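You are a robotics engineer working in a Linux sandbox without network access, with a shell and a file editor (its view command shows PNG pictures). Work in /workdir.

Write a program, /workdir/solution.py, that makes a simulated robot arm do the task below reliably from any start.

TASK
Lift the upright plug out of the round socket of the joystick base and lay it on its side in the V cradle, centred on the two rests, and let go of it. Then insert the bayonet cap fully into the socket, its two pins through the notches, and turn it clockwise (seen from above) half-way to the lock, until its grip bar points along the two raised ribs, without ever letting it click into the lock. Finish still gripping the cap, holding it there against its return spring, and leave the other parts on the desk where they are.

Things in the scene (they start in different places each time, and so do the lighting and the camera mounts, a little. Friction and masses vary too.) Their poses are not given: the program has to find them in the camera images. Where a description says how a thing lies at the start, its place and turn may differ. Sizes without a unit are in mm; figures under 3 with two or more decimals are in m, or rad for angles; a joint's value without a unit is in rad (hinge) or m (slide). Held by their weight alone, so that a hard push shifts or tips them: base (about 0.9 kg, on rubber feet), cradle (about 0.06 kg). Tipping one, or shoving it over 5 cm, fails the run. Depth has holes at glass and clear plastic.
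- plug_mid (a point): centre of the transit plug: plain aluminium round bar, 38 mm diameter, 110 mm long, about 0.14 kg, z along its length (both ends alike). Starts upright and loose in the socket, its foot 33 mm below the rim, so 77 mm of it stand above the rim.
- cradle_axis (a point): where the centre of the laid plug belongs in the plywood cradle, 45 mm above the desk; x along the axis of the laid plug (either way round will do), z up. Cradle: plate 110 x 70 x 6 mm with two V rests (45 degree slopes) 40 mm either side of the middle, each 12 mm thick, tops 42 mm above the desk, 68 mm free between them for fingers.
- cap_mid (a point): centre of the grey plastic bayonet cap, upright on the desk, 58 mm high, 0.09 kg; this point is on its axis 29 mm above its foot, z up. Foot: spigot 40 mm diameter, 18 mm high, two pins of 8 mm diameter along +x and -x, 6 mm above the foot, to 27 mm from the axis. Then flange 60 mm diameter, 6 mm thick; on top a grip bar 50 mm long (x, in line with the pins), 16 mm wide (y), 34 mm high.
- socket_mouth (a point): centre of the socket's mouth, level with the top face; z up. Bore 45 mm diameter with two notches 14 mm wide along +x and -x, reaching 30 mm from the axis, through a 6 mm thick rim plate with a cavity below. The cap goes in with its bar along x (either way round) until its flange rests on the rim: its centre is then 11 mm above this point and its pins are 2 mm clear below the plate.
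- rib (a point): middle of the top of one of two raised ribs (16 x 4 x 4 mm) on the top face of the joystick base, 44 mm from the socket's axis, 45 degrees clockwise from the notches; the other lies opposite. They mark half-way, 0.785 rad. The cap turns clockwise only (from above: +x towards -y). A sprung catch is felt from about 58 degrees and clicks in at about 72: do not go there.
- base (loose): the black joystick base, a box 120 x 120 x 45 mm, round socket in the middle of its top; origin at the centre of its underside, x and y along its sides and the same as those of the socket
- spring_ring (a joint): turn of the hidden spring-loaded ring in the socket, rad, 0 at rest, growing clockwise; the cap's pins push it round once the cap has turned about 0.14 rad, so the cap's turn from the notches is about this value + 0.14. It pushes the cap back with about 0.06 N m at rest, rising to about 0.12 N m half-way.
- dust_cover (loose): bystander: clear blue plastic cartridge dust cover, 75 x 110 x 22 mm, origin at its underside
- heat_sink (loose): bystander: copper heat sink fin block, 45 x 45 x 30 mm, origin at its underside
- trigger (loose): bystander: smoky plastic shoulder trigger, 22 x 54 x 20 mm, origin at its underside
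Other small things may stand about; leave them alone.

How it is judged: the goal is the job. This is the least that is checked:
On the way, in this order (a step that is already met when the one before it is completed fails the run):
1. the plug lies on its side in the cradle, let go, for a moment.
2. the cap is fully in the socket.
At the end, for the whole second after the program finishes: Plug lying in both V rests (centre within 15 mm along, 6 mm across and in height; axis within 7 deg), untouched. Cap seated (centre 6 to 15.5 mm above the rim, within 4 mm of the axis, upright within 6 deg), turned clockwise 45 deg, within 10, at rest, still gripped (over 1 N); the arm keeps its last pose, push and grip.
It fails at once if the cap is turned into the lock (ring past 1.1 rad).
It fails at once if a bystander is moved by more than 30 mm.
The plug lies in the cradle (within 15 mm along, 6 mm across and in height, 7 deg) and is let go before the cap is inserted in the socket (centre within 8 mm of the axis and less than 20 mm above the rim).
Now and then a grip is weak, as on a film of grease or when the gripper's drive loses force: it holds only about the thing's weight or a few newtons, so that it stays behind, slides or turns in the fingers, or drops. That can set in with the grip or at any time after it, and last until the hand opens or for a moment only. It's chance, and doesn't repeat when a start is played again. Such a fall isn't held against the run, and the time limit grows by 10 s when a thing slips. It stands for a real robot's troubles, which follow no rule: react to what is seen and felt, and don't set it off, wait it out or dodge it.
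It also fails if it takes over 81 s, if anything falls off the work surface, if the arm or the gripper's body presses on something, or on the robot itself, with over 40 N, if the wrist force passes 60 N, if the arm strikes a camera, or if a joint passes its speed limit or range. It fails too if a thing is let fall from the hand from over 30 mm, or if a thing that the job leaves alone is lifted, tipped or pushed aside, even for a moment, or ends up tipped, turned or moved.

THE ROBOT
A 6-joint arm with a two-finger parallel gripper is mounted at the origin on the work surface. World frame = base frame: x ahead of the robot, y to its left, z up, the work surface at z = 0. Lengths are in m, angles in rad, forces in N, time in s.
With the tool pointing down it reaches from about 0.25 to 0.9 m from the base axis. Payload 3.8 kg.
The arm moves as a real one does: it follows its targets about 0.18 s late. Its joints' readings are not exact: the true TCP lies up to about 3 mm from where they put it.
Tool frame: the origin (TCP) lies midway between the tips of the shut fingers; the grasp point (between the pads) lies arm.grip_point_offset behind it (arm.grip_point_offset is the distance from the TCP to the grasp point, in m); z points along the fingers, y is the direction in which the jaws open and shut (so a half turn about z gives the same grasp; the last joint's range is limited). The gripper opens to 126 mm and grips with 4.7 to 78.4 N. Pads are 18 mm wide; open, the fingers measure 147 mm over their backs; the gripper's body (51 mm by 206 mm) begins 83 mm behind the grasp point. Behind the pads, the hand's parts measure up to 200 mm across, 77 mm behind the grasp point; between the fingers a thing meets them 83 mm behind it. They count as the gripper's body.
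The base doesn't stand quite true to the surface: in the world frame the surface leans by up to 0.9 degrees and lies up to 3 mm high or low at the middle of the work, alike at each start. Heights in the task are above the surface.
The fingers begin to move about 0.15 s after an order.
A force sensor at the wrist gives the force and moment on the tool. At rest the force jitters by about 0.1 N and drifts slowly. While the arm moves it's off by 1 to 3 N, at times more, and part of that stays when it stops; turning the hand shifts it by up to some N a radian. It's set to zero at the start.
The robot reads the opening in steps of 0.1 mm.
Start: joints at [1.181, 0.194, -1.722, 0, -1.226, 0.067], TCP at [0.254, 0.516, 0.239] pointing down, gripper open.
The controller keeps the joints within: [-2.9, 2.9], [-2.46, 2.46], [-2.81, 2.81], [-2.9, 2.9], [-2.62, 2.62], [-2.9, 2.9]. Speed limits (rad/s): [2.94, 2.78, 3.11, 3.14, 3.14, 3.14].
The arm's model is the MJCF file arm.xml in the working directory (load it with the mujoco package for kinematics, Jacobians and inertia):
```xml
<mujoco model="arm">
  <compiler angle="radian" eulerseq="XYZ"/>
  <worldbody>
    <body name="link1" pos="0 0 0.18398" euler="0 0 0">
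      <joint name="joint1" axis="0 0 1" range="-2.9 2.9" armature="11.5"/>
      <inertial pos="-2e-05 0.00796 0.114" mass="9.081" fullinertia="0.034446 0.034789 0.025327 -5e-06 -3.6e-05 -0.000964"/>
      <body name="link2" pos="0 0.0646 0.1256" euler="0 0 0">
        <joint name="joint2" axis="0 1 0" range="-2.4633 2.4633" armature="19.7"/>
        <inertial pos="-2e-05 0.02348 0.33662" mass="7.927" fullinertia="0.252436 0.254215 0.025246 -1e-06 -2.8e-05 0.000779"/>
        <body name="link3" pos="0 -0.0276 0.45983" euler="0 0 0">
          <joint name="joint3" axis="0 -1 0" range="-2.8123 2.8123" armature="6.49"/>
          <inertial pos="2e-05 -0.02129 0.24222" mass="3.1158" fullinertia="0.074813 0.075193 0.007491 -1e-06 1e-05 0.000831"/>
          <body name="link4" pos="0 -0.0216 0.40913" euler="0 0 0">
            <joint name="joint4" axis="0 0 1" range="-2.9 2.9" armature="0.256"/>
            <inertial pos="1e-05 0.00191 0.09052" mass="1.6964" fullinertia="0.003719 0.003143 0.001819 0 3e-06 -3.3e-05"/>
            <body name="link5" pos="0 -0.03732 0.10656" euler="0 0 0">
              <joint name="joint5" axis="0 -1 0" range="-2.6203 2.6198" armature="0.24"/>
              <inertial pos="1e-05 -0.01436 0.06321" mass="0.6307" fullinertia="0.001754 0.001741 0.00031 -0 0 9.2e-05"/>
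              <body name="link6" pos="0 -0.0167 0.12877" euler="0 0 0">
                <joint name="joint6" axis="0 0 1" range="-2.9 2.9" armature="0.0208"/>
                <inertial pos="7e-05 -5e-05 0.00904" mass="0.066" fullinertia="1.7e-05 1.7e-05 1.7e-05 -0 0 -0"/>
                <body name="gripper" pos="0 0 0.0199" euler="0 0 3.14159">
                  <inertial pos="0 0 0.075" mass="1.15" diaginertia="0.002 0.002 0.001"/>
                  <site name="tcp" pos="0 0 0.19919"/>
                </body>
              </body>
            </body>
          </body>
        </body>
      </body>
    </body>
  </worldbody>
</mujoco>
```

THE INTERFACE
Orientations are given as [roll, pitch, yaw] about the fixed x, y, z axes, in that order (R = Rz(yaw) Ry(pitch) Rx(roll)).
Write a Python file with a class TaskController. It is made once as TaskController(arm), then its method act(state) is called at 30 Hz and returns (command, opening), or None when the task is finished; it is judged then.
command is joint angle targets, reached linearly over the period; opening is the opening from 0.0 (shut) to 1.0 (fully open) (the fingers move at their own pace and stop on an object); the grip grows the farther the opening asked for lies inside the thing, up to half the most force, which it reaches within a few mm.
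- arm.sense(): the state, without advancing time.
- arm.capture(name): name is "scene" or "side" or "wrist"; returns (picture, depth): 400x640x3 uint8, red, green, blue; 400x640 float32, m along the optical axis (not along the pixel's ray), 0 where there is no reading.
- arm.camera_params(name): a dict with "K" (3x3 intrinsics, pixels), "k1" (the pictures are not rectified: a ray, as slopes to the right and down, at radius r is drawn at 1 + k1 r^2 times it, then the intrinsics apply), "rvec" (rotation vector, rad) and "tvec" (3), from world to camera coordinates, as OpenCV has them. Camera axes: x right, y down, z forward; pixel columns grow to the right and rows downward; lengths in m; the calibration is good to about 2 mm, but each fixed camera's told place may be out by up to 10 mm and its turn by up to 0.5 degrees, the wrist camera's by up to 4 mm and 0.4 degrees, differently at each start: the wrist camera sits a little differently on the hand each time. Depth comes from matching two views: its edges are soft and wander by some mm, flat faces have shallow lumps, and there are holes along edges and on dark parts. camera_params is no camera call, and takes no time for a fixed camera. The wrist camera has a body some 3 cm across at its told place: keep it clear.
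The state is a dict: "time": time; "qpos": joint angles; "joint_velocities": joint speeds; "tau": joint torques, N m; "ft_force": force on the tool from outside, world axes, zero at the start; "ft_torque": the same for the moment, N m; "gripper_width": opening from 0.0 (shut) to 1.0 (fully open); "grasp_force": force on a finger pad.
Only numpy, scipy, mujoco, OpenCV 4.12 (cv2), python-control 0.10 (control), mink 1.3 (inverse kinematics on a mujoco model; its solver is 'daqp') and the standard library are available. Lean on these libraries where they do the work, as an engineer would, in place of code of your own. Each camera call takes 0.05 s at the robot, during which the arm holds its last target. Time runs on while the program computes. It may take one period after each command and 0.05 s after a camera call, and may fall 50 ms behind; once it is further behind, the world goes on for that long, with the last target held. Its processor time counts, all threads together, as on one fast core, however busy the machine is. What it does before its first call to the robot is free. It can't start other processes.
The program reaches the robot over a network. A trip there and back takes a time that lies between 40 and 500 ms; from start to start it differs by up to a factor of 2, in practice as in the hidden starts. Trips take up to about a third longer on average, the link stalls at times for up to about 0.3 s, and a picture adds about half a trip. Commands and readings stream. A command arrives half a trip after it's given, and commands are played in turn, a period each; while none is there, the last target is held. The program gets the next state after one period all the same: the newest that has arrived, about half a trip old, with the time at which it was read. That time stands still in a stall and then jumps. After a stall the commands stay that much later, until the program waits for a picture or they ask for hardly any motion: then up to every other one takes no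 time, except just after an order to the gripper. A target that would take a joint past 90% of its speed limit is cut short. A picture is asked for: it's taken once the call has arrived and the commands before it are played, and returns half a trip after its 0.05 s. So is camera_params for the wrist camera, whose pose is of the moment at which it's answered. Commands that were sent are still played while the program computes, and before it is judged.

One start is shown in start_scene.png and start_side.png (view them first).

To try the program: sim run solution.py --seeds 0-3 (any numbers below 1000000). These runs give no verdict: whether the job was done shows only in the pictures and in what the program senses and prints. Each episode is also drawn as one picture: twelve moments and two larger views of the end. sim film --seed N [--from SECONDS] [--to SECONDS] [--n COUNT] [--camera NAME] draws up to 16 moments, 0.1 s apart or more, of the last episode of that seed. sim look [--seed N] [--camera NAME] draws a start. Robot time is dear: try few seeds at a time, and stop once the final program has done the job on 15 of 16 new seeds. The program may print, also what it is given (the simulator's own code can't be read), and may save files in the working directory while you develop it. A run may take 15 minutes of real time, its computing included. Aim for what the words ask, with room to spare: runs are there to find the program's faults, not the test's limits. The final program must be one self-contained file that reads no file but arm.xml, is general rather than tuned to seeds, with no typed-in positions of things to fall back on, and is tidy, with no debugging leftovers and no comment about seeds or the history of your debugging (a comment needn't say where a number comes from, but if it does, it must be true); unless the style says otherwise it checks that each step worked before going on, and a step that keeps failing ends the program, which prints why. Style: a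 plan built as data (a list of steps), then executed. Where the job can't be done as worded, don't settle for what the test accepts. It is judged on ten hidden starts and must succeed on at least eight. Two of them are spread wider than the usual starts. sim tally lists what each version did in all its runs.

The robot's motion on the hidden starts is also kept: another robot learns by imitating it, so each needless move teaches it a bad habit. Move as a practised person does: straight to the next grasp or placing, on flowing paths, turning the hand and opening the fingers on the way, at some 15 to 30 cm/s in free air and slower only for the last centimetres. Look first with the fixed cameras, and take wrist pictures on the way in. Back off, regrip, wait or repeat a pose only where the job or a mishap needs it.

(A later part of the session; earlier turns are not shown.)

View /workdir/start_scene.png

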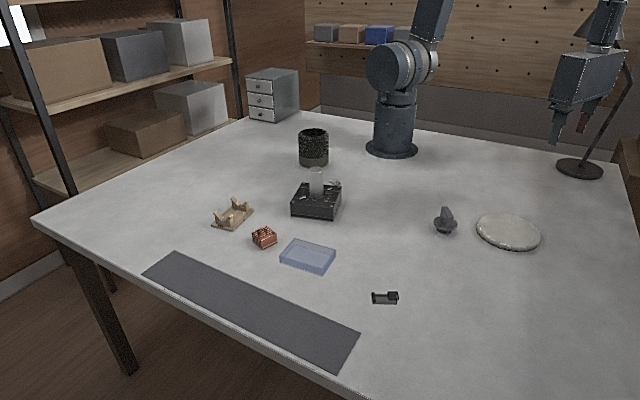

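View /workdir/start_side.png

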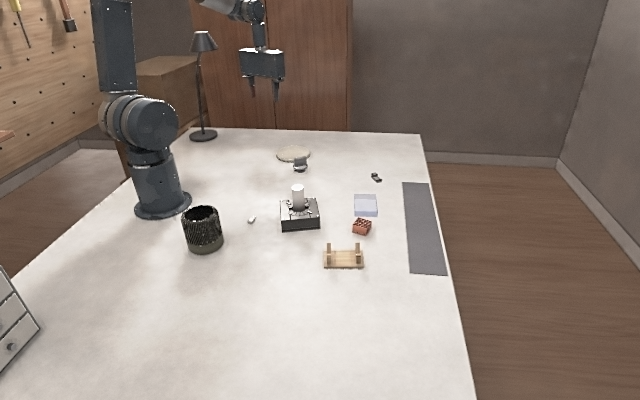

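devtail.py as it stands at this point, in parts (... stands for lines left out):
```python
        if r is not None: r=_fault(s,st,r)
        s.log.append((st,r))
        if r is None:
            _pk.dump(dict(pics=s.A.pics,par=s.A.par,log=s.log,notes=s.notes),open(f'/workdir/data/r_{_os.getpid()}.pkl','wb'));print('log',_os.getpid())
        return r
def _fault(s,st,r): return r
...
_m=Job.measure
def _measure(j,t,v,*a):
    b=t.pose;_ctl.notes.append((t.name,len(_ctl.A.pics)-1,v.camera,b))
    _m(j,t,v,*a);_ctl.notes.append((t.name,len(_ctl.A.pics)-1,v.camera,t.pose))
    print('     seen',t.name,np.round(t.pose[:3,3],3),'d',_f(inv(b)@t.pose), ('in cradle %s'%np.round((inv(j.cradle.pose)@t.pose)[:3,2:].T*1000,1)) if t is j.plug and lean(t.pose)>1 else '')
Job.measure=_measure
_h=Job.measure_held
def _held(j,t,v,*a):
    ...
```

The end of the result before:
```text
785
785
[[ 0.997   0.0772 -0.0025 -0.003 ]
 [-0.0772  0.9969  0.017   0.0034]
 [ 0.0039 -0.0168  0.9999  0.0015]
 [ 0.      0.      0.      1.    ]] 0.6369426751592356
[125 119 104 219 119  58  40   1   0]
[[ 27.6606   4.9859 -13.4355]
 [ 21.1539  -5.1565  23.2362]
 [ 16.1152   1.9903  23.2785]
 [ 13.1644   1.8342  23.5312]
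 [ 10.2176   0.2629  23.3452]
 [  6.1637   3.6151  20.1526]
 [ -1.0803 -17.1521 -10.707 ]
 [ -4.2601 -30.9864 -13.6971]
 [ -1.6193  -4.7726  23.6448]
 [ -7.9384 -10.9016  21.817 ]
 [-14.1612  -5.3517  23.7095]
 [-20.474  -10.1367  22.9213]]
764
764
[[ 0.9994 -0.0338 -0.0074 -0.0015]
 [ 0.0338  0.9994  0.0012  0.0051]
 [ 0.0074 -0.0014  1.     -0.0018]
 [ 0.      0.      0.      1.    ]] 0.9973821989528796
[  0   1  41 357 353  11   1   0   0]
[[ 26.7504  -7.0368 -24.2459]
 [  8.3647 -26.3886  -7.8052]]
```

```bash
cd /workdir; python - <<'E'
s=open('solution.py').read()
def rep(a,b):
    global s
    assert s.count(a)==1,(s.count(a),a); s=s.replace(a,b)
def span(a,b,new):
    global s
    i=s.index(a);j=s.index(b,i) if b else len(s);s=s[:i]+new+s[j:]
rep("0.28, 0.15, 0.06, 0.025, 0.008","0.28, 0.15, 0.06, 0.022, 0.007")
rep("SPIGOT_LENGTH = 0.018","BAR_WIDTH, FLANGE_DIAMETER, SPIGOT_LENGTH = 0.016, 0.060, 0.018")
rep("HALF_WAY = -np.pi / 4       # clockwise seen from above\n","""HALF_WAY = -np.pi / 4       # clockwise seen from above
TOPPLED = np.radians(35)    # lean beyond which a thing counts as lying
STEEPEST = np.radians(64)   # tilt of the hand when it puts something down
""")
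rep("    grip: np.ndarray = None     # chosen hand pose, in the thing's frame\n","")
rep("        thing.grip = inv(thing.pose) @ hand\n","")
rep("""        self.points, self.heights = points[heights > 0.004], heights[heights > 0.004]
""","""        self.points = points[desk_heights(points) > 0.004]
""")
rep("        heights = desk_heights(points)\n","")
rep("""    return np.sum(ribs) / (len(ribs) + 3) + 0.002 * np.mean(np.r_[notches > -0.002, 0.5]) * -1
""","""    return np.sum(ribs) / (len(ribs) + 3) - 0.002 * np.mean(np.r_[notches > -0.002, 0.5])
""")
span("def identify(","# ------------------------------------------------------------------------------------ motion",'''def identify(thing, points):
    """Pose of a thing that may rest any way, from points of it alone."""
    middle = points.mean(axis=0) - (0, 0, 0.01)
    if thing.name == "cradle":
        middle[2] = CRADLE_HEIGHT
    guesses = [upright(middle, yaw) @ rest for rest in thing.rests for yaw in np.arange(6) * np.pi / 3 + 0.2]
    frame = best_fit(thing.shape, guesses, thin(points, 300), 0.004, gates=(0.05, 0.01), count=120)
    return refine(thing.shape, frame, points)


''')
rep('''def densest(''','''def refine(shape, guess, points):
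    """Fit from several heights, so that the top of a thin plate isn't taken for its underside."""
    guesses = [shift(z=z) @ guess for z in (-0.008, -0.002, 0.005)]
    frame = best_fit(shape, guesses, thin(points, 400), 0.003, gates=(0.025,), count=150)
    return fit(shape, frame, points, gates=(0.008, 0.004))


def densest(''')
rep("    width: float = 0.0 ","    rests: tuple = ()           # the ways it can come to rest\n    width: float = 0.0 ")
span("    def lower(self","    def look(",'''    def lower(self, legs, threshold, linger=0.4):
        """Follow legs that lead down to a contact, and stay where it is felt. True if it was."""
        unloaded = self.force(8)
        free_air = legs[0][0][2, 3] + 0.002

        def touched():
            nonlocal unloaded
            load = self.force(2) - unloaded
            if self.sensed_hand[2, 3] > free_air and norm(load) < 3 * threshold:
                unloaded = 0.85 * unloaded + 0.15 * self.force(1)
                return False
            return load[2] > threshold or norm(load) > 3 * threshold

        if not ((yield from self.move(legs, touched)) or (yield from self.wait(linger, touched))):
            return False
        eased = self.kinematics.solve(shift(z=0.0005) @ self.sensed_hand, self.joints)
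        self.joints = self.joints if eased is None else eased
        return True

''')
span("    def open(self):","    def grips(self",'''    def open(self, width=READY_OPENING):
        self.opening = width
        yield from self.wait(0.3)

    def close(self, width):
        """Grip a thing of the given width, afresh if the grip comes out weak."""
        for _ in range(3):
            self.opening = width - SQUEEZE
            yield from self.wait(0.3)
            yield from self.wait(1.0, lambda: self.grips(width) or self.width < width - 0.005)
            if self.grips(width):
                return
            if abs(self.width - width) > 0.005:
                raise Mishap(f"the fingers stopped at {self.width * 1000:.0f} mm")
            print("the grip is weak: gripping afresh")
            yield from self.open(width + 0.025)
            yield from self.wait(0.1)
        raise Mishap("the grip stays weak")

''')
rep("abs(self.width - width) < 0.002","abs(self.width - width) < 0.0015")
rep('''(PLUG_RADIUS, PLUG_RADIUS, PLUG_HALF_LENGTH))
''','''(PLUG_RADIUS, PLUG_RADIUS, PLUG_HALF_LENGTH),
                          rests=(spin(), spin(y=np.pi / 2)))
''')
rep('''(0.030, 0.030, 0.029))
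''','''(0.030, 0.030, CAP_OVER_DESK),
                         rests=(spin(), spin(y=1.7), spin(x=2.1), spin(x=1.2)))
''')
rep("(0.055, 0.035, CRADLE_HEIGHT))","(0.055, 0.035, CRADLE_HEIGHT), rests=(spin(),))")
rep("        self.lay_pose = None\n","")
span("    def room_at(","    def route(",'''    def room_at(self, hand, thing):
        """Whether the hand fits at a pose where it takes or leaves the thing."""
        corners = np.array(list(itertools.product((-0.026, 0.026), (-0.103, 0.103), (-0.077,))))
        fingers = np.array(list(itertools.product((-0.009, 0, 0.009), (-0.034, -0.022, 0.022, 0.034),
                                                  np.linspace(-0.04, 0.0115, 8))))
        return (self.clearance(hand, self.obstacles(thing, self.base, self.cradle)) > 0.003
                and min(part.distance(to_world(hand, fingers)).min() for part in (self.base, self.cradle)) > 0.002
                and hand_body_shape(to_local(hand, self.obstacles())).min() > CLEARANCE
                and to_world(hand, corners)[:, 2].min() > 0.028)

''')
span("    def lay_poses(","    # Sensing",'''    def way_out(self):
        """The leg, if one is needed, that draws the open fingers clear of what they are next to."""
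        hand = self.robot.hand
        if self.clearance(hand, self.obstacles()) > CLEARANCE:
            return hand, []
        clear = shift(z=0.025) @ hand @ shift(z=-0.035)
        return clear, [(clear, NEAR)]

    def lay_options(self, held):
        """Hand poses that put the plug, held so, on the cradle's axis."""
        tilt = level_tilt(held)
        hands = [hand_pose(self.cradle.pose[:3, 3], heading(self.cradle.pose) + flip, tilt) @ shift(*-held[:3, 3])
                 for flip in (0, np.pi)]
        return [[hand] for hand in hands if abs(tilt) < STEEPEST and self.room_at(hand, self.plug)]

    def seat_options(self, held):
        """Hand poses that put the cap, held so, fully into the socket and then turn it."""
        return [[self.base.pose @ upright((0, 0, CAP_OVER_RIM), flip + turn) @ inv(held) for turn in (0, HALF_WAY)]
                for flip in (0, np.pi)]

    def desk_options(self, thing, hand, held):
        """Hand poses that rest a held thing on the nearest free spots, upright if that can be done."""
        x, _, z = held[:3, 2] * (np.sign(-held[2, 2]) if thing is self.plug else 1)
        tilt, height = np.arctan2(x, -z), thing.size[2]
        if thing is self.plug and abs(tilt) > STEEPEST:
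            tilt, height = level_tilt(held), PLUG_RADIUS
        steps = np.arange(-0.24, 0.25, 0.03)
        spots = hand[:2, 3] + np.array(sorted(itertools.product(steps, steps), key=norm))
        free = cKDTree(np.vstack([self.obstacles(thing), self.unseen])[:, :2]).query(spots)[0] > 0.08
        spots = spots[free & (np.abs(norm(spots, axis=1) - 0.55) < 0.12)][:9:3]
        hands = [hand_pose((*spot, height), heading(hand, 1) + np.pi / 2 + turn, tilt) @ shift(*-held[:3, 3])
                 for spot in spots for turn in np.arange(8) * np.pi / 4]
        return [[shift(z=0.06) @ end, end] for end in hands if self.room_at(end, thing)]

    def grips(self, thing):
        """Hand poses that grip the thing as it lies, and its width between the fingers."""
        frame, flips = thing.pose, (0, np.pi)
        if thing is self.plug and lean(frame) < TOPPLED:
            # Gripped at a slant, the plug is laid down by the opposite slant.
            return [frame @ hand_pose((0, 0, 0.006), azimuth, tilt) for tilt in np.radians([47, 56])
                    for azimuth in np.radians(np.arange(0, 360, 24))], 2 * PLUG_RADIUS
        if thing is self.plug:
            return [hand_pose(frame[:3, 3], heading(frame, 2) + flip, tilt)
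                    for flip in flips for tilt in np.radians([-25, 0, 25])], 2 * PLUG_RADIUS
        if lean(frame) < TOPPLED:
            return [frame @ hand_pose((0, 0, CAP_GRIP_HEIGHT), flip, 0) for flip in flips], BAR_WIDTH
        # A toppled cap is taken across its flange, to be stood up first.
        flange = to_world(frame, np.array([0, 0, -0.008]))
        return [hand_pose(flange, heading(frame, 2) + np.pi, share * lean(frame)) @ spin(z=flip)
                for flip in flips for share in (0.4, 0.5, 0.6)], FLANGE_DIAMETER

    def choose_grip(self, thing):
        """The grip that takes least effort, counting the way on to where the thing is to go."""
        best, least = None, np.inf
        for hand in self.grips(thing)[0]:
            reached, effort = self.kinematics.rehearse(self.robot.joints, [hand])
            if effort >= least or not self.room_at(hand, thing):
                continue
            held = inv(hand) @ thing.pose
            if thing is self.plug:
                onward = self.lay_options(held)
            elif lean(thing.pose) < TOPPLED:
                onward = self.seat_options(held)
            else:
                onward = self.desk_options(thing, hand, held)
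            effort += min((self.kinematics.rehearse(reached, [shift(z=0.07) @ hand, *poses])[1] for poses in onward),
                          default=np.inf)
            if effort < least:
                best, least = hand, effort
        if best is None:
            raise Mishap(f"there is no way to grip the {thing.name}")
        return best

    def easiest(self, options, start=()):
        """Of several lists of poses, the one that is easiest to go through from here."""
        efforts = [self.kinematics.rehearse(self.robot.joints, [*start, *poses])[1] for poses in options]
        if np.isinf(min(efforts, default=np.inf)):
            raise Mishap("the hand can't get there from how it is now")
        return options[int(np.argmin(efforts))]

''')
rep('''def to_world(''','''def level_tilt(held):
    """Tilt of the hand at which the z axis of a held thing is level."""
    x, _, z = held[:3, 2]
    return np.arctan2(z * np.copysign(1, x), abs(x))


def to_world(''')
span("    def unexplained(","    def measure_held(",'''    def unexplained(self, thing, points, margin):
        """The points that belong to nothing but, perhaps, the given thing."""
        for other in self.things:
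            if other is not thing:
                points = points[other.distance(points) > margin]
        return points[cKDTree(self.clutter).query(points, distance_upper_bound=0.02)[0] > 0.018]

    def accept(self, thing, frame, points):
        """Record a fitted pose if the points bear it out. The plug's z is made to point up."""
        if len(points) < 60 or agreement(thing.shape, frame, points) < 0.8:
            return False
        thing.pose = frame @ spin(x=np.pi) if thing is self.plug and frame[2, 2] < 0 else frame
        return True

    def measure(self, thing, view):
        """Correct the pose of a thing that is about where it is expected. False if it isn't there."""
        points = self.unexplained(thing, around(view.points, thing.pose[:3, 3], norm(thing.size) + 0.015), 0.008)
        return self.accept(thing, refine(thing.shape, thing.pose, points), points)

    def recognise(self, thing, view):
        """Search the whole of a wrist picture for a thing. False if it isn't there."""
        points = self.unexplained(thing, around(view.points, view.hand[:3, 3], 0.25), 0.008)
        if len(points) < 200:
            return False
        points = around(points, densest(points, norm(thing.size)), norm(thing.size) + 0.015)
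        return self.accept(thing, identify(thing, points), points)

    def stray_points(self, thing):
        """What the fixed cameras see of a thing that has got away."""
        points = np.vstack([camera.desk_points()[0] for camera in self.cameras])
        points = self.unexplained(thing, points[(points[:, 2] > 0.015) & (points[:, 2] < 0.125)], 0.014)
        in_hand = to_local(self.robot.sensed_hand, points)
        points = points[np.minimum(hand_body_shape(in_hand), finger_shape(in_hand, self.robot.width)) > 0.02]
        if len(points) < 25:
            raise Mishap(f"the {thing.name} is nowhere to be seen")
        return around(points, densest(points, 0.05), 0.07)

''')
span("    def measure_held(","    def cap_in_socket(",'''    def measure_held(self, thing, view):
        """Correct the pose in the hand of a thing that may have slid or turned between the pads."""
        points = to_local(view.hand, view.points)
        points = points[(norm(points, axis=1) < 2 * thing.size[2]) & (np.abs(points[:, 1]) < thing.size[1] + 0.002)]
        for other in (self.base, self.cradle):
            points = points[other.distance(to_world(view.hand, points)) > 0.012]
        if len(points) < 60 or not self.holding(thing):
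            raise Mishap(f"the {thing.name} is not in the hand")

        def as_held(offsets):
            return thing.shape(to_local(thing.held, offsets))

        slip = fit(as_held, np.eye(4), points, IN_JAWS, gates=(0.03, 0.004))
        if agreement(as_held, slip, points) < 0.9:
            guesses = [spin(y=angle) @ shift(*thing.held[:3, 2] * -slide)
                       for angle in np.radians([-90, -45, 0, 45]) for slide in (-0.015, 0.008, 0.025)]
            slip = best_fit(as_held, [slip] + guesses, points, 0.004, free=IN_JAWS, gates=(0.05, 0.005), count=200)
        thing.held = slip @ thing.held
        thing.pose = view.hand @ thing.held
        if agreement(as_held, slip, points) < 0.7:
            raise Mishap(f"the {thing.name} is askew in the hand")

    def holding(self, thing):
        return thing.held is not None and self.robot.width > thing.width - 0.005

    def bar_grip_error(self):
        """How far the hand is from the proper grip on the cap's bar: distance and angle."""
        hand = inv(self.cap.held)
        return norm(hand[:3, 3] - (0, 0, CAP_GRIP_HEIGHT)), np.pi - lean(hand)

    def cap_turn(self):
        """Turn of the cap's bar from the notches."""
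        return (heading(inv(self.base.pose) @ self.cap.pose) + np.pi / 2) % np.pi - np.pi / 2

''')
rep("abs(frame[2, 3] - CAP_OVER_RIM) < 0.0025 and lean(frame) < 0.08\n",'''abs(frame[2, 3] - CAP_OVER_RIM) < 0.0025 and lean(frame) < 0.08

    # Moves

    def carry(self, thing, legs):
        if (yield from self.robot.move(legs, lambda: not self.holding(thing))):
            raise Mishap(f"the {thing.name} slipped out of the fingers")

    def take(self, thing, approach):
        """Go to the grip most like the hand's present attitude, by the given (distance, speed) legs."""
        robot = self.robot
        hands, thing.width = self.grips(thing)
        attitude = robot.hand[:3, :3]
        hand = max(hands, key=lambda option: np.trace(attitude.T @ option[:3, :3]))
        yield from robot.move([(hand @ shift(z=-distance), speed) for distance, speed in approach])
        yield from robot.close(thing.width)
        # The closing pads centre the thing and square it up.
        held = inv(hand) @ thing.pose
        thing.held = pose(held[:3, 3] * (1, 0, 1), (0, np.arctan2(held[0, 2], held[2, 2]), 0))

    def twist_to(self, angle):
        """Turn the seated cap about its own axis, to the given angle from the notches."""
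        cap = self.cap
        cap.pose = self.robot.hand @ cap.held
        remaining = angle - self.cap_turn()
        legs = [(cap.pose @ spin(z=remaining * share) @ inv(cap.held), SLOW) for share in (0.25, 0.5, 0.75, 1)]
        yield from self.robot.move(legs, swing=TWIST)
        cap.pose = self.robot.hand @ cap.held
''')
rep("        self.clutter = np.empty((0, 3))\n","        self.clutter = self.unseen = np.empty((0, 3))\n")
rep("        self.clutter = cells[counts > 1] * 0.012\n","        self.clutter = cells[counts > 1] * 0.012\n        self.unseen = np.vstack([camera.holes for camera in self.cameras])\n")
rep('''        colour, cloud, clear = self.capture()
''','''        colour, cloud, clear = self.capture()
        holes = cv2.erode((cloud[..., 2] == 0).astype(np.uint8), np.ones((5, 5), np.uint8)) > 0
        rays = self.rays[holes][::5] @ self.pose[:3, :3].T
        rays = rays[rays[:, 2] < -0.1]
        self.holes = self.pose[:3, 3] - rays * self.pose[2, 3] / rays[:, 2:]
''')
rep("        self.arm, self.name = arm, name\n","        self.arm, self.name = arm, name\n        self.holes = None       # spots of the desk without depth, where clear things may lie\n")
span("    def approach(self","class TaskController",'''    def approach(self, name):
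        """Go to just short of a grip on the thing, and measure the thing from there."""
        thing, robot = getattr(self, name), self.robot
        start, legs = self.way_out()
        viewpoint = self.choose_grip(thing) @ shift(z=-0.075)
        way = (start - viewpoint)[:3, 3] * (1, 1, 0)
        viewpoint = shift(*way * 0.025 / max(norm(way), 0.025)) @ viewpoint
        robot.opening = max(READY_OPENING, self.grips(thing)[1] + 0.025)
        yield from robot.move(legs + self.route(start, viewpoint))
        view = yield from robot.look()
        if norm((thing.pose - self.base.pose)[:2, 3]) < 0.02:
            self.base.pose = measure_socket(view, self.base.pose)
        if not self.measure(thing, view):
            raise Mishap(f"the {name} is not where it was expected")

    def grip(self, name):
        yield from self.take(getattr(self, name), [(0.048, NEAR), (0.012, NEAR), (0, SLOW)])

    def carry_plug(self):
        """Draw the plug out, turn it level on the way, and look at it and the cradle together."""
        robot, plug = self.robot, self.plug
        start = robot.hand
        lifted = shift(z=0.09) @ start
        lay, = self.easiest(self.lay_options(plug.held), [lifted])
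        across = self.cradle.pose[:3, 1]
        viewpoint = shift(*across * np.copysign(0.065, across @ (start - lay)[:3, 3]) + (0, 0, 0.075)) @ lay
        yield from self.carry(plug, [(shift(z=0.03) @ start, NEAR), (lifted, FAST)] + self.route(lifted, viewpoint))
        view = yield from robot.look()
        self.measure_held(plug, view)
        if not (self.measure(self.cradle, view) or self.recognise(self.cradle, view)):
            raise Mishap("the cradle is not where it was expected")
        self.cradle.pose = upright(self.cradle.pose[:3, 3], heading(self.cradle.pose))

    def lay_plug(self):
        robot, plug = self.robot, self.plug
        lay, = self.easiest(self.lay_options(plug.held))
        yield from robot.lower([(shift(z=0.038) @ lay, NEAR), (shift(z=0.012) @ lay, NEAR),
                                (shift(z=0.001) @ lay, 1.5 * ENTER)], threshold=5.0, linger=0.1)
        plug.pose, plug.held = robot.hand @ plug.held, None
        yield from robot.open()
        view = yield from robot.look(settle=0)
        if not self.measure(plug, view):
            raise Mishap("the plug is not in the cradle")
        laid = inv(self.cradle.pose) @ plug.pose
        if np.any(np.abs(laid[:3, 3]) > (0.009, 0.005, 0.004)) or abs(laid[0, 2]) < np.cos(np.radians(5)):
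            raise Mishap("the plug does not lie centred in both rests")

    def carry_cap(self):
        """Bring the cap to just short of the socket, and look at both together."""
        robot, cap = self.robot, self.cap
        if self.cap_in_socket():
            return
        if cap.width != BAR_WIDTH:
            raise Mishap("the cap has to be stood up first")
        start = robot.hand
        lifted = shift(z=0.04) @ start
        seat, _ = self.easiest(self.seat_options(cap.held))
        viewpoint = shift(z=0.05) @ seat @ shift(-0.025, np.clip((inv(seat) @ start)[1, 3], -0.04, 0.04))
        yield from self.carry(cap, [(lifted, NEAR)] + self.route(lifted, viewpoint))
        view = yield from robot.look()
        self.measure_held(cap, view)
        self.base.pose = measure_socket(view, self.base.pose)
        if self.bar_grip_error()[1] > np.radians(30):
            raise Mishap("the cap has swung round in the fingers")

    def insert_cap(self):
        robot, cap = self.robot, self.cap
        if self.cap_in_socket():
            return
        seat, _ = self.easiest(self.seat_options(cap.held))
        felt = yield from robot.lower([(shift(z=SPIGOT_LENGTH + 0.014) @ seat, 2 * SLOW),
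                                       (shift(z=SPIGOT_LENGTH + 0.004) @ seat, SLOW),
                                       (shift(z=0.0025) @ seat, ENTER),
                                       (shift(z=-0.003) @ seat, TOUCH)], threshold=3.0)
        cap.pose = robot.hand @ cap.held
        if not (felt and self.holding(cap) and self.cap_in_socket()):
            self.measure_held(cap, (yield from robot.look()))
            if not self.cap_in_socket():
                raise Mishap("the cap did not go fully in")

    def secure_cap(self, afresh=False):
        """Grip the seated cap afresh if the grip has weakened or shifted."""
        distance, angle = self.bar_grip_error()
        if afresh or distance > 0.006 or angle > np.radians(5) or not self.robot.grips(BAR_WIDTH):
            self.cap.held = None
            yield from self.robot.open(0.04)
            yield from self.take(self.cap, [(0, SLOW)])

    def turn_cap(self):
        robot = self.robot
        yield from self.twist_to(HALF_WAY)
        view = yield from robot.look()
        self.measure_held(self.cap, view)
        self.base.pose = measure_socket(view, self.base.pose)
        yield
        if not robot.grips(BAR_WIDTH):
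            raise Mishap("the grip gave way to the spring")
        if not self.cap_in_socket() or abs(self.cap_turn() - HALF_WAY) > np.radians(4):
            raise Mishap("the cap is not seated with its bar along the ribs")

    # Remedies

    def unwind_cap(self):
        """Let the spring down gently."""
        yield from self.twist_to(np.radians(-4))

    def release(self, name):
        """Empty the hand, resting what it still holds on the desk unless that is in the socket."""
        thing, robot = getattr(self, name), self.robot
        if self.holding(thing) and not (thing is self.cap and self.cap_in_socket()):
            hand = robot.hand
            lifted = shift(z=max(0.1 - hand[2, 3], 0.0)) @ hand
            above, end = self.easiest(self.desk_options(thing, hand, thing.held), [lifted])
            yield from self.carry(thing, [(lifted, NEAR)] + self.route(lifted, above))
            yield from robot.lower([(shift(z=0.03) @ end, NEAR), (shift(z=0.01) @ end, SLOW),
                                    (shift(z=-0.008) @ end, 1.5 * TOUCH)], threshold=3.0)
            thing.pose = robot.hand @ thing.held
        thing.held = None
        yield from robot.open(max(READY_OPENING, robot.width + 0.025))

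    def find(self, name):
        """Find a thing that has got away, and see that it has come to rest."""
        thing, robot = getattr(self, name), self.robot
        expected = thing.pose
        if not self.recognise(thing, (yield from robot.look())):
            points = self.stray_points(thing)
            if agreement(thing.shape, expected, points, 0.012) > 0.8:
                return
            start, legs = self.way_out()
            spot = points.mean(axis=0) * (1, 1, 0) + (0, 0, 0.15)
            viewpoint, = self.easiest([[hand_pose(spot, yaw, 0)] for yaw in np.arange(6) * np.pi / 3])
            thing.pose = upright(points.mean(axis=0), 0)
            yield from robot.move(legs + self.route(start, viewpoint))
            if not self.recognise(thing, (yield from robot.look())):
                raise Mishap(f"the {name} is not made out")
        while norm((thing.pose - expected)[:3, 3]) > 0.003:
            expected = thing.pose
            view = yield from robot.look()
            if not (self.measure(thing, view) or self.recognise(thing, view)):
                raise Mishap(f"the {name} has rolled out of sight")


# -------------------------------------------------------------------------------------- plan

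@dataclass(frozen=True)
class Step:
    name: str
    action: Callable
    arguments: tuple = ()
    remedy: tuple = ()          # steps to take after a mishap
    resume: str = ""            # where the plan then goes on; by default at this step


FETCH_PLUG = dict(remedy=(Step("let go of the plug", Job.release, ("plug",)),
                          Step("find the plug", Job.find, ("plug",))), resume="approach the plug")
FETCH_CAP = dict(remedy=(Step("let go of the cap", Job.release, ("cap",)),
                         Step("find the cap", Job.find, ("cap",))), resume="approach the cap")
REGRIP_CAP = dict(remedy=(Step("turn the cap back", Job.unwind_cap, **FETCH_CAP),
                          Step("grip the cap afresh", Job.secure_cap, (True,), **FETCH_CAP)))

PLAN = [
    Step("survey the desk", Job.survey),
    Step("approach the plug", Job.approach, ("plug",), **FETCH_PLUG),
    Step("grip the plug", Job.grip, ("plug",), **FETCH_PLUG),
    Step("carry the plug to the cradle", Job.carry_plug, **FETCH_PLUG),
    Step("lay the plug", Job.lay_plug, **FETCH_PLUG),
    Step("approach the cap", Job.approach, ("cap",), **FETCH_CAP),
    Step("grip the cap", Job.grip, ("cap",), **FETCH_CAP),
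    Step("carry the cap to the socket", Job.carry_cap, **FETCH_CAP),
    Step("insert the cap", Job.insert_cap, resume="carry the cap to the socket"),
    Step("secure the grip", Job.secure_cap, **FETCH_CAP),
    Step("turn the cap half-way", Job.turn_cap, **REGRIP_CAP),
]


''')
span("    def execute(self","    def act(",'''    def execute(self, plan):
        names, queue, failures = [step.name for step in plan], list(plan), Counter()
        while queue:
            step = queue[0]
            try:
                yield from step.action(self.job, *step.arguments)
            except Mishap as mishap:
                print(f"{self.robot.state['time']:5.1f} s  could not {step.name}: {mishap}")
                failures[step.name] += 1
                if failures[step.name] == MAX_FAILURES:
                    print(f"giving up: failed {MAX_FAILURES} times to {step.name}")
                    return
                queue = [*step.remedy, *(plan[names.index(step.resume):] if step.resume else queue)]
            else:
                print(f"{self.robot.state['time']:5.1f} s  done: {step.name}")
                queue.pop(0)
        print("the job is done")

''')
rep('''        if self.cap_in_socket():
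            return
        if cap.width''','''        if not self.holding(cap):
            raise Mishap("the cap is not in the hand")
        if self.cap_in_socket():
            return
        if cap.width''')
rep("from scipy import ndimage\n","")
open('solution.py','w').write(s)

s=open('devtail.py').read()
rep("    _m(j,t,v,*a);","    r=_m(j,t,v,*a);")
span("    print('     seen'","Job.measure=","""    print('     seen',r,t.name,np.round(t.pose[:3,3],3),'d',_f(inv(b)@t.pose), ('in cradle %s'%np.round((inv(j.cradle.pose)@t.pose)[:3,3]*1000,1)) if t is j.plug and lean(t.pose)>1 else '');return r
""")
rep("print('log',","print('end turn %.1f'%np.degrees(s.job.cap_turn()),_f(inv(s.job.base.pose)@s.job.cap.pose),'Fz %.1f'%st['ft_force'][2],'log',")
s+='''np.set_printoptions(suppress=True)
_r=Job.recognise
def _rec(j,t,v):
    r=_r(j,t,v);print('     recognise',r,_f(t.pose),'lean %.0f'%np.degrees(lean(t.pose)));_ctl.notes.append((t.name,len(_ctl.A.pics)-1,v.camera,t.pose));return r
Job.recognise=_rec
'''
open('devtail.py','w').write(s)
E
cat > ex.py <<'E'
from off import *
o=[]
for f in files():
    c=S.TaskController(Arm(pickle.load(open(f,'rb'))));j=c.job;list(j.survey());g=j.choose_grip(j.plug)
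    a=np.full((400,280,3),255,'u1');px=lambda p:(int((p[0]-.15)/.0025),int((.5-p[1])/.0025))
    for p in j.unseen: cv2.circle(a,px(p),1,(255,200,200),-1)
    for p in j.obstacles(*[]): cv2.circle(a,px(p),1,(0,160,0),-1)
    for p in j.clutter: cv2.circle(a,px(p),2,(0,0,255) if p[2]>.04 else (0,0,0),-1)
    cv2.line(a,px(g[:3,3]),px(g[:3,3]-.2*g[:3,2]),(255,0,0),2);a[0]=0;a[:,0]=0
    o.append(a)
cv2.imwrite('m.png',np.vstack([np.hstack(o[:7]),np.hstack(o[7:])]))
E
python ex.py; sh dev.sh 1-4
```

View /workdir/m.png

```text
seed 1: ran (23.36 s, 0.61 s of it while the program computed)
  peaks (forces smoothed over 0.04 s; joint_speed as a share of its limit): {'wrist_N': 28.13, 'joint_speed': 0.51}
  printed:
      0.8 s  done: survey the desk
         socket d [-1.2 -1.2 -4.8] r[-0.3 -0.6 89.4] yaw 20 notch 1.4 -1.9
         seen True plug [0.55  0.145 0.062] d [-2.7  0.9 -4.6] r[-0.6  0.4 -0. ] 
      4.0 s  done: approach the plug
      5.6 s  done: grip the plug
         held plug d [-0.9  0.   0.3] r[ 0.  -0.1  0. ]
         seen True cradle [ 0.515 -0.249  0.046] d [-3.2  0.7  1. ] r[-0.3  0.6  0.6] 
      8.7 s  done: carry the plug to the cradle
         seen True plug [ 0.515 -0.247  0.047] d [-0.2 -1.2  0.2] r[-179.4    0.    -0. ] in cradle [0.2 1.2 0.8]
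     10.8 s  done: lay the plug
         seen True cap [0.531 0.313 0.025] d [-2.5 -1.3 -3.9] r[ 0.   0.2 -0.7] 
     14.1 s  done: approach the cap
     15.8 s  done: grip the cap
         held cap d [ 1.4  0.  -0. ] r[ 0.  -0.3  0. ]
         socket d [-3.8  2.6  2.1] r[0.3 0.6 0.5] yaw 21 notch 2.3 -1.9
     17.5 s  done: carry the cap to the socket
     19.8 s  done: insert the cap
     19.8 s  done: secure the grip
         held cap d [-0.1  0.   0.1] r[0.  0.4 0. ]
         socket d [1.5 1.5 0.5] r[ 0.  -0.3 -0.4] yaw 21 notch 0.5 -1.9
     21.9 s  done: turn the cap half-way
    the job is done
    end turn -44.6 [-0.4 -0.6 11.4] r[ -0.2   0.  135.4] Fz 22.0 log 6637
seed 2: ran (26.58 s, 0.5 s of it while the program computed)
  peaks (forces smoothed over 0.04 s; joint_speed as a share of its limit): {'wrist_N': 26.3, 'joint_speed': 0.46}
  printed:
      0.7 s  done: survey the desk
         socket d [-0.4 -0.4 -5.6] r[ 0.5  0.2 90.6] yaw 162 notch 1.4 -2.2
         seen True plug [0.502 0.005 0.062] d [ 0.3 -2.5 -5.4] r[-0.7  0.5 -0. ] 
      3.8 s  done: approach the plug
      5.5 s  done: grip the plug
         held plug d [-0.1  0.   0.5] r[ 0.  -0.2  0. ]
         seen True cradle [0.447 0.308 0.043] d [-4.  -1.1 -1.7] r[-0.   0.6 -0.9] 
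      8.4 s  done: carry the plug to the cradle
         seen True plug [0.447 0.306 0.043] d [-1.8  2.3  0.1] r[0.2 0.1 0. ] in cradle [ 0.1 -2.3 -0.8]
     10.5 s  done: lay the plug
         seen True cap [ 0.555 -0.226  0.029] d [ 4.3  1.  -0.2] r[  0.4  -0.6 -10.4] 
     13.6 s  done: approach the cap
     15.3 s  done: grip the cap
         held cap d [-0.6  0.   0.2] r[ 0.  -0.2  0. ]
         socket d [5.6 1.7 3.5] r[0.2 0.2 0.7] yaw 163 notch 2.4 -1.5
     17.8 s  done: carry the cap to the socket
         held cap d [0.2 0.  0.1] r[0.  0.4 0. ]
     19.7 s  could not insert the cap: the cap did not go fully in
         held cap d [-0.   0.  -0.1] r[ 0.  -0.4  0. ]
         socket d [-2.6  1.5  0.5] r[-0.1  0.2 -1.2] yaw 161 notch 2.4 -2.0
     20.9 s  done: carry the cap to the socket
     23.1 s  done: insert the cap
     23.1 s  done: secure the grip
         held cap d [-0.3  0.   0.1] r[0.  0.2 0. ]
         socket d [-1.2 -0.6 -0.2] r[ 0.  -0.  -0.3] yaw 161 notch 0.2 -2.0
     25.1 s  done: turn the cap half-way
    the job is done
    end turn -44.7 [ 0.   1.  11.3] r[ -0.2   0.3 -44.7] Fz 15.3 log 6639
seed 3: ran (24.04 s, 0.5 s of it while the program computed)
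  peaks (forces smoothed over 0.04 s; joint_speed as a share of its limit): {'wrist_N': 28.04, 'joint_speed': 0.55}
  printed:
      0.6 s  done: survey the desk
         socket d [ 0.6  1.8 -2.1] r[-0.3  0.1 -0.3] yaw 4 notch 0.8 -2.0
         seen True plug [ 0.512 -0.073  0.066] d [-0.6 -0.3 -1.5] r[-0.4 -0.1 -0. ] 
      3.8 s  done: approach the plug
      5.4 s  done: grip the plug
         held plug d [0.1 0.  0.7] r[ 0.  -0.3  0. ]
         seen True cradle [ 0.562 -0.296  0.047] d [-2.3 -1.5  1.6] r[ 0.2  0.5 -2.5] 
      8.4 s  done: carry the plug to the cradle
         seen True plug [ 0.562 -0.296  0.047] d [-0.4 -0.3  0.2] r[-179.9   -0.    -0.2] in cradle [0.2 0.3 0.6]
     10.5 s  done: lay the plug
         seen True cap [0.513 0.287 0.025] d [ 2.7  2.2 -3.9] r[ 0.2 -0.2  9.6] 
     13.7 s  done: approach the cap
     15.4 s  done: grip the cap
         held cap d [0.8 0.  1. ] r[ 0.  -0.9  0. ]
         socket d [-2.6 -4.5  2. ] r[-0.   0.1  0.1] yaw 4 notch 2.5 -1.8
     18.4 s  done: carry the cap to the socket
     20.6 s  done: insert the cap
     20.6 s  done: secure the grip
         held cap d [-0.4  0.   0.1] r[ 0.  -0.2  0. ]
         socket d [ 0.  -1.4  0.6] r[ 0.  -0.3 -0.9] yaw 3 notch 0.5 -1.9
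     22.6 s  done: turn the cap half-way
    the job is done
    end turn -44.5 [ 0.5 -0.8 11.5] r[  0.6  -0.3 135.5] Fz 6.2 log 6641
seed 4: ran (26.2 s, 0.53 s of it while the program computed)
  peaks (forces smoothed over 0.04 s; joint_speed as a share of its limit): {'wrist_N': 19.61, 'joint_speed': 0.44}
  printed:
      0.6 s  done: survey the desk
         socket d [ 2.1 -5.8 -6.3] r[ 0.6 -0.1 89.5] yaw 161 notch 1.1 -1.9
         seen True plug [ 0.669 -0.003  0.061] d [ 5.6 -1.7 -5.7] r[0.  1.4 0. ] 
      3.7 s  done: approach the plug
      5.5 s  done: grip the plug
         held plug d [-0.4  0.   1.2] r[ 0.  -0.2  0. ]
         seen True cradle [0.468 0.185 0.039] d [ 5.1  1.8 -5.8] r[ 0.2  0.4 -0.5] 
      8.9 s  done: carry the plug to the cradle
         seen True plug [0.468 0.185 0.039] d [-1.1  0.2  0.3] r[179.    0.    0.8] in cradle [ 0.3 -0.2 -0.1]
     11.0 s  done: lay the plug
         seen True cap [ 0.57  -0.303  0.026] d [ 8.4  0.2 -3.3] r[-0.6 -0.1 -3.1] 
     13.9 s  done: approach the cap
     15.6 s  done: grip the cap
         held cap d [1.  0.  0.8] r[ 0.  -0.7  0. ]
         socket d [ 1.  -3.5  1.6] r[ 0.   0.4 -0.1] yaw 161 notch 2.0 -1.7
     17.7 s  done: carry the cap to the socket
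         held cap d [-0.   0.  -0.1] r[ 0.  -0.1  0. ]
     19.5 s  could not insert the cap: the cap did not go fully in
         held cap d [0. 0. 0.] r[ 0. -0.  0.]
         socket d [-1.5  1.  -0.5] r[-0.   0.2  0.1] yaw 161 notch 2.4 -1.7
     20.6 s  done: carry the cap to the socket
     22.8 s  done: insert the cap
     22.8 s  done: secure the grip
         held cap d [0.3 0.  0.1] r[ 0.  -0.2  0. ]
         socket d [-0.   0.2  0.2] r[-0.  -0.1 -0.1] yaw 161 notch 0.0 -2.1
     24.8 s  done: turn the cap half-way
    the job is done
    end turn -44.9 [-1.6  0.5 11.4] r[ -0.5   0.2 -44.9] Fz 17.5 log 6642
seed 1 drawn, picture: /workdir/pics/film_22_1.png
seed 2 drawn, picture: /workdir/pics/film_22_2.png
seed 3 drawn, picture: /workdir/pics/film_22_3.png
seed 4 drawn, picture: /workdir/pics/film_22_4.png
4 run
```

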